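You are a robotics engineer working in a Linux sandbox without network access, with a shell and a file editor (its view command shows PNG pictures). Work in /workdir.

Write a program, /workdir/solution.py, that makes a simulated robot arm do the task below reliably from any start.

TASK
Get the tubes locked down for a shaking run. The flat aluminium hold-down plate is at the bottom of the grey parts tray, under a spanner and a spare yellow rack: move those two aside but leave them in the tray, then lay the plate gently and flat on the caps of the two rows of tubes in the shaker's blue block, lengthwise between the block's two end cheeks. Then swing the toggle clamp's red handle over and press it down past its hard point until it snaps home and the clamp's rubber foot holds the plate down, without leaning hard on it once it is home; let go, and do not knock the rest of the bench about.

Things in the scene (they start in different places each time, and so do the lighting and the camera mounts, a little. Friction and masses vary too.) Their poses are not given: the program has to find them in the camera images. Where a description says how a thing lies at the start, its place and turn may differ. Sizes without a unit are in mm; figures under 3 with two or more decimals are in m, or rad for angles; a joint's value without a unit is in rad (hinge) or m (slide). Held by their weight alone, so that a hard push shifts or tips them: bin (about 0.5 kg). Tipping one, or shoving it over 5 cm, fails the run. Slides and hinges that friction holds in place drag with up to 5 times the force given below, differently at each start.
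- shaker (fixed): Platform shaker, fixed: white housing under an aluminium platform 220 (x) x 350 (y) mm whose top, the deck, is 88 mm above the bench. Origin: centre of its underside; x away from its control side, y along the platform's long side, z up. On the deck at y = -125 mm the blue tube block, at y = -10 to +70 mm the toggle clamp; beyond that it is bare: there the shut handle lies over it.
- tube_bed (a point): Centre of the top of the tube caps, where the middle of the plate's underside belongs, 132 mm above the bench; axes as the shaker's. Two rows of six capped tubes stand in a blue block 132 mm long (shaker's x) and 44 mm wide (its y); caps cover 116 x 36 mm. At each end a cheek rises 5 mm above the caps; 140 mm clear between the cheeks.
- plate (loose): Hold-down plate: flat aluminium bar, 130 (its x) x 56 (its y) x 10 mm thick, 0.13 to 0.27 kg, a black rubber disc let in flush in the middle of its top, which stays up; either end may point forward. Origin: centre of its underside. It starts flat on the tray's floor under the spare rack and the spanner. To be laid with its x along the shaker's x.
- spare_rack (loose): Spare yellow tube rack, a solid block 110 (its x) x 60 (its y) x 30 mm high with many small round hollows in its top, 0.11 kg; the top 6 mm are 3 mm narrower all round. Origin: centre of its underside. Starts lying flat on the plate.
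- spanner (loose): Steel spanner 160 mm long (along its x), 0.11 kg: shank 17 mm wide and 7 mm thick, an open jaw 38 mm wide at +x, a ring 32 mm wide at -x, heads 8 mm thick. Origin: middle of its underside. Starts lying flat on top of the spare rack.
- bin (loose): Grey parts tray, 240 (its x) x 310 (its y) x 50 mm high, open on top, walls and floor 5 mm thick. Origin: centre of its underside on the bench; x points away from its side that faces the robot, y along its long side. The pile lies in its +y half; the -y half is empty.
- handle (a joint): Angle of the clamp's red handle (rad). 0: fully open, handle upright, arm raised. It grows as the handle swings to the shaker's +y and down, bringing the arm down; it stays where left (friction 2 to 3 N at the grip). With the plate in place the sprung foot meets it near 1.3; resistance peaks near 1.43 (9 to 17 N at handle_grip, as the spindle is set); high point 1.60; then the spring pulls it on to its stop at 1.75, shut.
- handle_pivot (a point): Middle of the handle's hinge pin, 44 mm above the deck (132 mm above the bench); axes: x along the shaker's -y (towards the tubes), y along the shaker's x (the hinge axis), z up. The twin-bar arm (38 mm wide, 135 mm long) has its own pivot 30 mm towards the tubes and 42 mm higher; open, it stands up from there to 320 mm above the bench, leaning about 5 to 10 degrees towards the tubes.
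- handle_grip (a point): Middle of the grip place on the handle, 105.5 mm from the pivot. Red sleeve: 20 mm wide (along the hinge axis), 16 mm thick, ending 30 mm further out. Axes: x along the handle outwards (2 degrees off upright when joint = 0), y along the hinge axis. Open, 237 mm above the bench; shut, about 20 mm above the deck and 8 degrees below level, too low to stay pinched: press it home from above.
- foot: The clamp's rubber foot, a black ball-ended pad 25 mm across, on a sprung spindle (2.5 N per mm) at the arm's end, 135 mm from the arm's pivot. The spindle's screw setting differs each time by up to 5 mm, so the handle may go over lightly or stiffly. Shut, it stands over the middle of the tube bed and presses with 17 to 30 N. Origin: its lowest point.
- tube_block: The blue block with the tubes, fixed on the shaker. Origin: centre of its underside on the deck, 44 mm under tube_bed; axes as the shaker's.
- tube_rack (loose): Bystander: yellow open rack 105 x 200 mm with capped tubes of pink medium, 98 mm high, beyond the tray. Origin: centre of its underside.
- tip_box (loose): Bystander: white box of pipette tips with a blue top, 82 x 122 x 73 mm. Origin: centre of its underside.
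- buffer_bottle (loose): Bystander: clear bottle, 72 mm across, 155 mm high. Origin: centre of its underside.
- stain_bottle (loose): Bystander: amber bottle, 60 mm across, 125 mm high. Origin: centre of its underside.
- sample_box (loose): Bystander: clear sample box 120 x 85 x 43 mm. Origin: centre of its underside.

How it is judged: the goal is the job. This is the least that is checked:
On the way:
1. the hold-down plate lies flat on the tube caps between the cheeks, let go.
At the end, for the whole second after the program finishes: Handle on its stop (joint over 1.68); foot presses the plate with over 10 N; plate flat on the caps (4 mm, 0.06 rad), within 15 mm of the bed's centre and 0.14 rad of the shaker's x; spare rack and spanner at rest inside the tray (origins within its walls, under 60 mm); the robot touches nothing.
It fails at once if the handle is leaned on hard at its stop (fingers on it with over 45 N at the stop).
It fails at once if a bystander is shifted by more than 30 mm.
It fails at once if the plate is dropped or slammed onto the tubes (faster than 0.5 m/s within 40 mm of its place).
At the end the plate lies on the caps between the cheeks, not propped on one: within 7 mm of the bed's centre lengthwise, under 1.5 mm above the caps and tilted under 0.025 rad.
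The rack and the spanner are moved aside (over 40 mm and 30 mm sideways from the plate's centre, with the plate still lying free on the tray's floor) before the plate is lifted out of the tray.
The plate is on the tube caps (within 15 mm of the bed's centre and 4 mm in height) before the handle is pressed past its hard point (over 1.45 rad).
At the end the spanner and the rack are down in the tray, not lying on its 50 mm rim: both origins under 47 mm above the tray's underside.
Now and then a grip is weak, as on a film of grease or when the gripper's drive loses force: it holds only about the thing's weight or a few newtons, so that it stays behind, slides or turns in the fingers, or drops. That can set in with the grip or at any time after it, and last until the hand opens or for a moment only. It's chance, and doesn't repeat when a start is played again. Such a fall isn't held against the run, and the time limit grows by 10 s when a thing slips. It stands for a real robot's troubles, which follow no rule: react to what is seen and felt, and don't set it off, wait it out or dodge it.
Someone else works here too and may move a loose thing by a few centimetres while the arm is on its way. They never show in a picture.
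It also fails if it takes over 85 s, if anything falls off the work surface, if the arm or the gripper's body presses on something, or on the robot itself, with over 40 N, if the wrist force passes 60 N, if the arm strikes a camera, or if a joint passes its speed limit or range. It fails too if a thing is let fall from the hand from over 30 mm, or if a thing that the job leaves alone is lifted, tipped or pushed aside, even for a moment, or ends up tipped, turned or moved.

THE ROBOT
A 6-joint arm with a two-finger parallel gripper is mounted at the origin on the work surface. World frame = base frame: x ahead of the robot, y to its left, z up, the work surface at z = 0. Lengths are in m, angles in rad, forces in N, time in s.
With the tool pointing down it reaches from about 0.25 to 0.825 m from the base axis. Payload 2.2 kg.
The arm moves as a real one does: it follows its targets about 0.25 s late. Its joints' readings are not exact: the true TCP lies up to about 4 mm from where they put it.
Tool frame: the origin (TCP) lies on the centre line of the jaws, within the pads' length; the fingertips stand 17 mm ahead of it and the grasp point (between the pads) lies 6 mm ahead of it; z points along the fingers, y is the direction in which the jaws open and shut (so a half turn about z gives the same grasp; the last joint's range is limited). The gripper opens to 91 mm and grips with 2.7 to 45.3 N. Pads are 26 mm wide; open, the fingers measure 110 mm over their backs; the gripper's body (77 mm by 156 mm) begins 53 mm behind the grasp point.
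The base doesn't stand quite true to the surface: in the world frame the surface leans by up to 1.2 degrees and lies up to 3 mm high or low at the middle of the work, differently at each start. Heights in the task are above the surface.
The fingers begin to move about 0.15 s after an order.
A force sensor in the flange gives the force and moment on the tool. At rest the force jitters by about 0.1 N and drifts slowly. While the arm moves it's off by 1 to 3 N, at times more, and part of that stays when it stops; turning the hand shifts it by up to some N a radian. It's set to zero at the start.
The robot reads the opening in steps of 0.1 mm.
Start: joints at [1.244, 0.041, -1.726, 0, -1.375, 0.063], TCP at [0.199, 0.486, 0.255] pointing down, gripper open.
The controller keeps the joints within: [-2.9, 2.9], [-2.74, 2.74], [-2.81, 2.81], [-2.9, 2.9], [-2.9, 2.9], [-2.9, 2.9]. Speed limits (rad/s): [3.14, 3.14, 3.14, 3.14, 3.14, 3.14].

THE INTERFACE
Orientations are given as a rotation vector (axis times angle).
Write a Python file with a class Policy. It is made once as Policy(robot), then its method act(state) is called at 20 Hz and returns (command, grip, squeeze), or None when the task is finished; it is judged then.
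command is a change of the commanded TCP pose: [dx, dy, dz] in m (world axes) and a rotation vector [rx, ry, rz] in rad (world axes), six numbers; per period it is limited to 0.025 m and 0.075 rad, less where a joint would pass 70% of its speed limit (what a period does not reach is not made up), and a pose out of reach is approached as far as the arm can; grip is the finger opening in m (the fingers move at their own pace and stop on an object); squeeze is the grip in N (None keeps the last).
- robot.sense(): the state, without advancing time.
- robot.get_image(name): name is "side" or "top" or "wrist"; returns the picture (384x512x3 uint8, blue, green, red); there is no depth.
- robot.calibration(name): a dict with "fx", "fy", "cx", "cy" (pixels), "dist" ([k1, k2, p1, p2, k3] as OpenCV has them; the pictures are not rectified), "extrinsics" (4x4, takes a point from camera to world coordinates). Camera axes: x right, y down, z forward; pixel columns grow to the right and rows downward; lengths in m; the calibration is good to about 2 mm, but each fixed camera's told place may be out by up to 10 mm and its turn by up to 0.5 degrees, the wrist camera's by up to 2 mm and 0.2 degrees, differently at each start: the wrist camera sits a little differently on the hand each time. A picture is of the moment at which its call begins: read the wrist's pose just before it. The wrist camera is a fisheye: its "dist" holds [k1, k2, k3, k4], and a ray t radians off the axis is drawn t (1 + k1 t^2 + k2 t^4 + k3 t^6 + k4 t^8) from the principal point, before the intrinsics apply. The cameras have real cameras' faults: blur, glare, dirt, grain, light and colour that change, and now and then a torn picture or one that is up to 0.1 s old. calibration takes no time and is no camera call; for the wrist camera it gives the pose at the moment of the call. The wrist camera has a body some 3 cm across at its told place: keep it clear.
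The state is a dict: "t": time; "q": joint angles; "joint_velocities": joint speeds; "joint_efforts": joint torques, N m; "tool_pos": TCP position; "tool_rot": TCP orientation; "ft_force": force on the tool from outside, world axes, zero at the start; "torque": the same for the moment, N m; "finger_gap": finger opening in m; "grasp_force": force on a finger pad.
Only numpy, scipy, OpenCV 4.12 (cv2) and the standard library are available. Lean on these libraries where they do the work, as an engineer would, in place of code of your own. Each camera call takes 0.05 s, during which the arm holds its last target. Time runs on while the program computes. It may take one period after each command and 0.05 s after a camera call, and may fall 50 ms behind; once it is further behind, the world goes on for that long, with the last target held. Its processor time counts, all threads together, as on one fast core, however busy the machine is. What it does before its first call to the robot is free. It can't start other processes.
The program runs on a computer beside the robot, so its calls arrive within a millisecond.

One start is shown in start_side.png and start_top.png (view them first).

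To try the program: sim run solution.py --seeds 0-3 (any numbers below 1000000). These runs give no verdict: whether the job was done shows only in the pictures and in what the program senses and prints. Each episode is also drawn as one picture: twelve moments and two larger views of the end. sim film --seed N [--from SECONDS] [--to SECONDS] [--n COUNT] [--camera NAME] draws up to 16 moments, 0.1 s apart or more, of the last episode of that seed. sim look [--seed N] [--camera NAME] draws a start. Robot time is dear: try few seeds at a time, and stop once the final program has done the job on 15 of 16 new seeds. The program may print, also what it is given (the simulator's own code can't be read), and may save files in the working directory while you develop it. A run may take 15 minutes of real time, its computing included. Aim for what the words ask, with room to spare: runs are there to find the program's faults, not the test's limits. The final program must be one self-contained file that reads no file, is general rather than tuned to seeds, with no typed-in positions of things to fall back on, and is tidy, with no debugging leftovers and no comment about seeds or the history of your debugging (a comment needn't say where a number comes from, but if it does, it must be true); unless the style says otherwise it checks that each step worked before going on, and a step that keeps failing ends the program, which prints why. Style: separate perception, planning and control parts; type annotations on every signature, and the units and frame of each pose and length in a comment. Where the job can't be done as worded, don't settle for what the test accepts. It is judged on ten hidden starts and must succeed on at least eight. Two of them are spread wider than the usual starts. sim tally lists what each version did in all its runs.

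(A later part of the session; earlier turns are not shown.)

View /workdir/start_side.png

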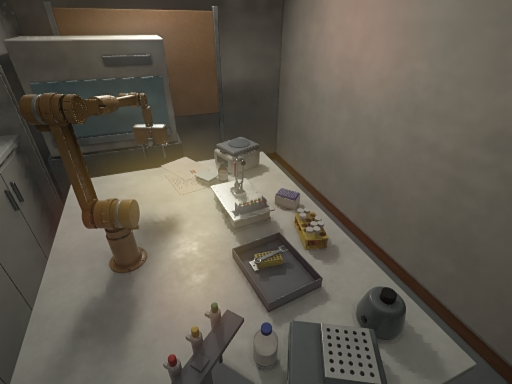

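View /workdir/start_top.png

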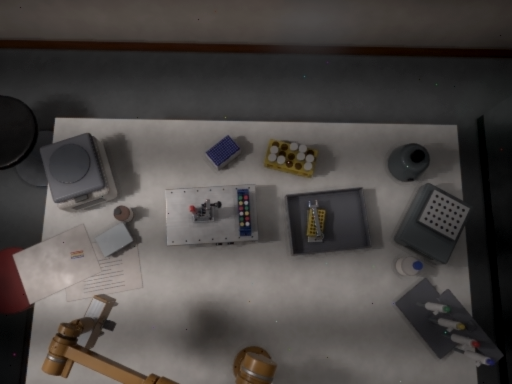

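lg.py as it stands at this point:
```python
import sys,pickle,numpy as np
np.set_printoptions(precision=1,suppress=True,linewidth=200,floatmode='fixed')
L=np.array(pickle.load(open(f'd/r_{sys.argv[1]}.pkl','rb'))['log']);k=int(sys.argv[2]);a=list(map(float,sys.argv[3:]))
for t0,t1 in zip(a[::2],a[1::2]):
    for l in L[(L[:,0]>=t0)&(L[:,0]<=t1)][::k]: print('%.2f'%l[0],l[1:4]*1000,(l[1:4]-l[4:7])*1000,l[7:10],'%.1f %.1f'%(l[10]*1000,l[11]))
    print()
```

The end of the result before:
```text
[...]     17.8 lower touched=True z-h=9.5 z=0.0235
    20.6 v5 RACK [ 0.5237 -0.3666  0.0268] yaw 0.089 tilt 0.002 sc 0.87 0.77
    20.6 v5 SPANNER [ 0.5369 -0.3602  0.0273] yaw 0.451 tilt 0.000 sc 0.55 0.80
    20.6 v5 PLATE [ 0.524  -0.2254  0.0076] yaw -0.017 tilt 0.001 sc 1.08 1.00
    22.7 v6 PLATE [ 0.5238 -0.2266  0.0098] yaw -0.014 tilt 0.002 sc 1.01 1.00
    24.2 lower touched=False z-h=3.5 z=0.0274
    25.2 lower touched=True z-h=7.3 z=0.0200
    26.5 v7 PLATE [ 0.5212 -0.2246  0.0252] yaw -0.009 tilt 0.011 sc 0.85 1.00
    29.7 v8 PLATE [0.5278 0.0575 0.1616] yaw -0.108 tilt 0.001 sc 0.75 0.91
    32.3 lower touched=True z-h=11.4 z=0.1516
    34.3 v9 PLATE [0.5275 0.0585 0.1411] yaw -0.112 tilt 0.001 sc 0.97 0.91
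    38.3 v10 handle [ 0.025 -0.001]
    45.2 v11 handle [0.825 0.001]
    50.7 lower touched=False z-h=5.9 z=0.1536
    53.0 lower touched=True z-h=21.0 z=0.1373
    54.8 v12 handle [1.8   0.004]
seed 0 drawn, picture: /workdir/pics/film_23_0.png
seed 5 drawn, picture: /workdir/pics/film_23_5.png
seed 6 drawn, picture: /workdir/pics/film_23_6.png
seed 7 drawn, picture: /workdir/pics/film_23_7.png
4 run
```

```bash
cd /workdir; python3 v.py 58092 11 12 13 14; python3 lg.py 58092 2 47.5 50 52.8 56.3; python3 lg.py 58092 1 31.9 32.7 38.9 39.8
```

View /workdir/m.png

```text
47.50 [539.2 209.8 245.4] [1.3 0.4 0.8] [ 8.9 -8.9  1.2] 21.5 5.7
47.60 [539.9 209.7 245.4] [2.0 0.2 0.8] [ 1.9 -5.6  2.0] 20.0 40.1
47.70 [539.9 209.7 245.4] [ 1.9 -1.0  1.0] [ 2.0 -5.8  2.6] 20.0 40.1
47.80 [539.9 209.7 245.4] [ 1.7 -4.7  1.7] [ 2.1 -5.8  2.3] 20.0 40.1
47.90 [539.9 209.7 245.4] [  1.4 -10.9   3.3] [ 2.1 -5.9  2.5] 20.0 40.1
48.00 [539.8 209.8 245.4] [  0.9 -18.0   5.5] [ 5.8 -7.6  3.9] 20.0 40.1
48.10 [539.9 210.9 245.2] [  0.6 -23.9   8.1] [  5.8 -12.0   5.9] 20.0 39.9
48.20 [540.2 214.1 244.6] [  0.4 -27.6  10.8] [  4.5 -16.5   9.9] 20.0 39.6
48.30 [540.5 219.5 243.4] [  0.4 -28.8  13.3] [ -0.4 -15.8  11.4] 20.0 39.6
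48.40 [540.9 226.3 241.4] [  0.4 -28.2  15.6] [ -0.6 -12.9  14.8] 20.0 39.7
48.50 [541.2 234.0 238.7] [  0.4 -26.5  17.6] [ -2.4 -10.9  16.2] 20.0 39.8
48.60 [541.6 241.2 235.5] [  0.4 -24.9  19.5] [-2.0 -8.8 17.1] 20.0 39.8
48.70 [541.9 248.2 231.8] [  0.4 -23.2  21.3] [-2.8 -7.4 18.4] 20.0 39.9
48.80 [542.1 254.6 227.8] [  0.4 -21.6  23.1] [-0.1 -5.2 18.5] 20.0 39.9
48.90 [542.4 260.5 223.6] [  0.4 -19.9  24.8] [ 1.4 -4.7 19.6] 20.0 39.9
49.00 [542.6 266.3 218.8] [  0.5 -16.8  24.4] [ 0.6 -0.4 20.8] 20.0 40.0
49.10 [542.8 272.0 213.4] [  0.6 -12.4  21.1] [-0.0  1.4 21.8] 20.0 40.0
49.20 [543.0 276.6 208.5] [ 0.7 -7.9 16.5] [ 1.1  2.6 22.4] 20.0 40.0
49.30 [543.1 279.7 204.9] [ 0.8 -4.9 12.9] [ 1.8  4.0 21.2] 20.0 40.1
49.40 [543.1 281.3 202.8] [ 0.9 -3.2 10.8] [ 1.7  4.9 20.6] 20.0 40.1
49.50 [543.1 282.0 201.9] [ 0.9 -2.6  9.9] [ 1.3  4.3 21.4] 20.0 40.1
49.60 [543.1 282.2 201.6] [ 0.9 -2.3  9.7] [ 1.3  3.9 21.0] 20.0 40.1
49.70 [543.1 282.3 201.6] [ 0.9 -2.3  9.6] [ 1.2  4.0 20.9] 20.0 40.1
49.80 [542.2 282.9 197.9] [-0.0 -1.7  5.9] [-3.2 -7.3  2.3] 26.8 0.0
49.90 [542.2 283.2 195.6] [ 0.0 -1.3  3.6] [-2.7 -6.8  2.5] 36.9 0.0
50.00 [542.1 283.4 194.0] [-0.1 -1.1 -2.5] [-2.4 -7.7  2.6] 39.6 0.0

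52.81 [517.9 292.0 300.7] [-23.9  14.4   0.2] [-1.8 -7.5  1.7] 40.3 0.0
52.91 [530.3 284.8 300.6] [-11.6   7.1   0.1] [-3.2 -7.5  0.4] 29.3 0.0
53.01 [536.9 280.9 300.8] [-4.9  3.2  0.2] [-1.5 -6.7 -0.6] 18.1 0.0
53.11 [539.7 279.3 301.0] [-2.1  1.7  0.5] [-2.6 -7.1 -0.3] 7.0 0.0
53.21 [540.8 278.8 301.3] [-1.0  1.2  0.8] [-2.0 -7.7  0.0] 1.0 0.0
53.31 [541.3 278.6 301.4] [-0.5  1.0  0.9] [-2.1 -7.5  0.2] 0.5 0.0
53.41 [541.5 278.5 301.4] [-0.3  0.8  4.8] [-1.8 -7.2  0.3] 0.5 0.0
53.51 [541.7 278.4 301.3] [-0.1  0.7 16.5] [-2.0 -7.4  0.8] 0.5 0.0
53.61 [541.8 278.3 300.9] [-0.1  0.6 35.6] [-2.4 -7.1  1.6] 0.5 0.0
53.71 [544.0 279.4 296.8] [ 2.2  1.7 55.0] [-2.7 -7.4  2.3] 0.5 0.0
53.81 [543.8 279.3 281.8] [ 2.0  1.6 59.7] [-3.5 -7.8  1.1] 0.5 0.0
53.91 [543.2 278.8 261.8] [ 1.4  1.2 51.4] [-3.2 -7.9  0.1] 0.5 0.0
54.01 [542.9 278.7 242.5] [ 1.1  1.0 36.0] [-2.8 -9.0 -0.4] 0.5 0.0
54.11 [542.6 278.5 226.7] [ 0.8  0.5 20.8] [-2.2 -7.2  1.1] 0.5 0.0
54.21 [542.2 278.3 216.4] [ 0.3 -0.8 12.5] [-2.8 -7.2 -0.6] 0.5 0.0
54.31 [542.3 278.3 211.1] [ 0.3 -2.4 10.7] [-2.2 -7.6  0.3] 0.5 0.0
54.41 [542.6 278.5 207.9] [ 0.5 -3.9 11.6] [-2.1 -7.9  0.1] 0.5 0.0
54.51 [543.1 278.8 204.7] [ 1.0 -5.3 12.5] [-1.5 -7.2  0.2] 0.5 0.0
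54.61 [543.4 279.5 200.8] [ 1.2 -6.0 12.8] [-2.3 -8.0 -0.4] 0.5 0.0
54.71 [543.2 281.4 196.7] [ 0.9 -5.4 13.0] [-2.1 -9.1  0.3] 0.5 0.0
54.81 [542.9 283.5 192.4] [ 0.5 -4.4 13.1] [-2.4 -8.8  0.4] 0.5 0.0
54.91 [542.7 285.4 188.2] [ 0.3 -3.4 13.2] [-2.9 -7.3  0.6] 0.5 0.0
55.01 [542.6 287.0 183.9] [ 0.1 -2.5 12.6] [-2.7 -7.8  0.9] 0.5 0.0
55.11 [542.6 288.2 179.7] [ 0.1 -1.7 10.6] [-2.5 -7.7  1.3] 0.5 0.4
55.21 [542.6 289.1 176.1] [ 0.1 -0.9  7.7] [ -3.2 -10.1   2.6] 0.5 1.7
55.31 [542.6 289.6 173.4] [ 0.1 -0.4  7.5] [-3.0 -9.4  4.5] 0.5 2.3
55.41 [542.6 290.0 171.3] [ 0.1 -0.0  7.9] [-4.3 -9.7  5.2] 0.5 2.6
55.51 [542.6 290.3 169.2] [0.1 0.3 8.3] [-4.8 -8.6  5.1] 0.5 2.8
55.61 [542.6 290.6 167.0] [0.1 0.6 8.6] [-5.0 -9.3  5.8] 0.5 2.9
55.71 [542.6 290.9 164.7] [0.1 0.9 8.8] [-5.1 -7.2  6.3] 0.5 2.9
55.81 [542.6 291.1 162.3] [0.1 1.1 8.9] [-5.8 -7.2  6.7] 0.5 2.8
55.91 [542.6 291.3 159.7] [0.0 1.3 8.6] [-5.9 -6.3  6.3] 0.5 2.6
56.01 [542.5 291.5 157.2] [-0.0  1.5  6.0] [-5.5 -4.7  5.6] 0.5 2.3
56.11 [542.4 291.6 154.6] [-0.1  1.6  4.0] [-5.2 -4.8  4.8] 0.5 1.9
56.21 [542.4 291.6 153.1] [-0.1  1.6  3.4] [-4.8 -4.5  4.3] 0.5 1.7

31.93 [ 523.0 -181.9   26.2] [0.2 0.3 3.8] [ 0.0 -2.6  5.0] 76.0 2.0
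31.98 [ 523.1 -181.9   26.0] [ 0.3  0.3 -3.4] [-1.2 -2.8  8.9] 76.0 3.9
32.02 [ 523.1 -181.9   25.9] [ 0.3  0.3 -3.5] [-2.4 -2.8 12.3] 76.0 5.6
32.08 [ 523.1 -181.9   25.8] [ 0.3  0.3 -3.6] [-2.8 -2.9 13.6] 76.0 6.1
32.12 [ 523.1 -181.9   25.8] [ 0.3  0.3 -3.6] [-3.1 -2.7 13.4] 76.0 6.1
32.17 [ 523.2 -181.9   25.8] [ 0.3  0.3 -0.6] [-3.1 -2.7 13.5] 76.0 6.1
32.23 [ 523.1 -181.9   25.9] [ 0.3  0.3 -0.5] [-2.5 -2.9 12.3] 76.0 5.5
32.27 [ 523.2 -181.9   26.0] [ 0.4  0.3 -0.4] [-2.3 -3.0  9.3] 76.0 4.0
32.33 [ 523.2 -181.9   26.0] [ 0.4  0.3 -0.4] [-2.3 -2.8  9.7] 76.0 4.1
32.38 [ 523.1 -181.9   26.0] [ 0.3  0.3 -0.4] [-2.6 -2.8  9.5] 76.0 4.1
32.42 [ 523.3 -181.6   26.0] [ 0.5  0.6 -0.4] [0.7 2.6 8.6] 73.7 3.6
32.48 [ 523.3 -181.6   26.0] [ 0.5  0.6 -0.4] [1.6 2.3 8.1] 69.1 3.4
32.52 [ 523.3 -181.7   26.0] [ 0.5  0.5 -0.4] [1.5 0.2 7.7] 64.0 3.8
32.58 [ 523.3 -181.6   26.0] [ 0.5  0.6 -0.4] [1.7 0.7 6.9] 58.7 3.1
32.62 [ 523.3 -181.6   26.0] [ 0.5  0.6 -0.4] [1.5 0.9 7.3] 55.6 41.1
32.67 [ 523.3 -181.6   26.0] [ 0.5  0.6 -0.4] [1.7 0.1 6.9] 55.6 41.2

38.92 [527.6  25.2 154.0] [0.2 0.3 3.7] [ 2.2 -4.0 -0.6] 55.6 40.0
38.98 [527.6  25.3 153.6] [0.2 0.4 3.8] [ 0.4 -3.6  3.1] 55.6 40.0
39.02 [528.0  25.2 153.6] [ 0.5  0.3 -3.4] [ 0.8 -3.5  3.5] 55.6 40.0
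39.08 [528.3  25.2 153.6] [ 0.9  0.3 -3.4] [ 0.2 -3.3  4.9] 55.6 40.0
39.12 [528.5  25.2 153.6] [ 1.0  0.3 -3.4] [ 0.2 -3.7  5.7] 55.6 40.0
39.17 [528.5  25.2 153.6] [ 1.0  0.3 -3.4] [ 0.3 -3.5  5.4] 55.6 40.0
39.23 [528.5  25.2 153.6] [ 1.0  0.3 -0.4] [ 0.2 -3.5  5.3] 55.6 40.0
39.27 [528.5  25.2 153.6] [ 1.0  0.3 -0.4] [ 1.0 -3.6  5.3] 55.6 40.0
39.33 [528.3  25.2 153.6] [ 0.9  0.3 -0.4] [ 3.1 -3.4  5.1] 55.6 40.0
39.38 [528.1  25.1 153.6] [ 0.6  0.2 -0.4] [ 3.2 -3.4  6.7] 55.6 40.0
39.42 [528.0  25.1 153.6] [ 0.6  0.2 -0.4] [ 3.5 -3.5  7.1] 55.6 40.0
39.48 [527.2  25.0 153.0] [-0.2  0.1 -1.0] [ 1.7 -3.3  0.5] 58.0 0.0
39.52 [527.0  24.9 153.0] [-0.4  0.0 -1.0] [ 1.2 -4.0  1.0] 62.4 0.0
39.58 [527.1  25.0 153.1] [-0.3  0.1 -0.9] [ 1.8 -3.9  1.8] 67.6 0.0
39.62 [527.1  25.0 153.1] [-0.3  0.1 -0.9] [ 1.4 -4.6  2.0] 72.6 0.0
39.67 [527.1  25.0 153.1] [-0.3  0.1 -1.5] [ 1.4 -4.5  1.5] 74.9 0.0
39.73 [527.1  25.0 153.2] [-0.3  0.1 -3.4] [ 1.6 -4.4  1.1] 75.6 0.0
39.77 [527.2  25.0 153.4] [-0.3  0.1 -6.5] [ 1.4 -4.3  1.1] 75.8 0.0
```

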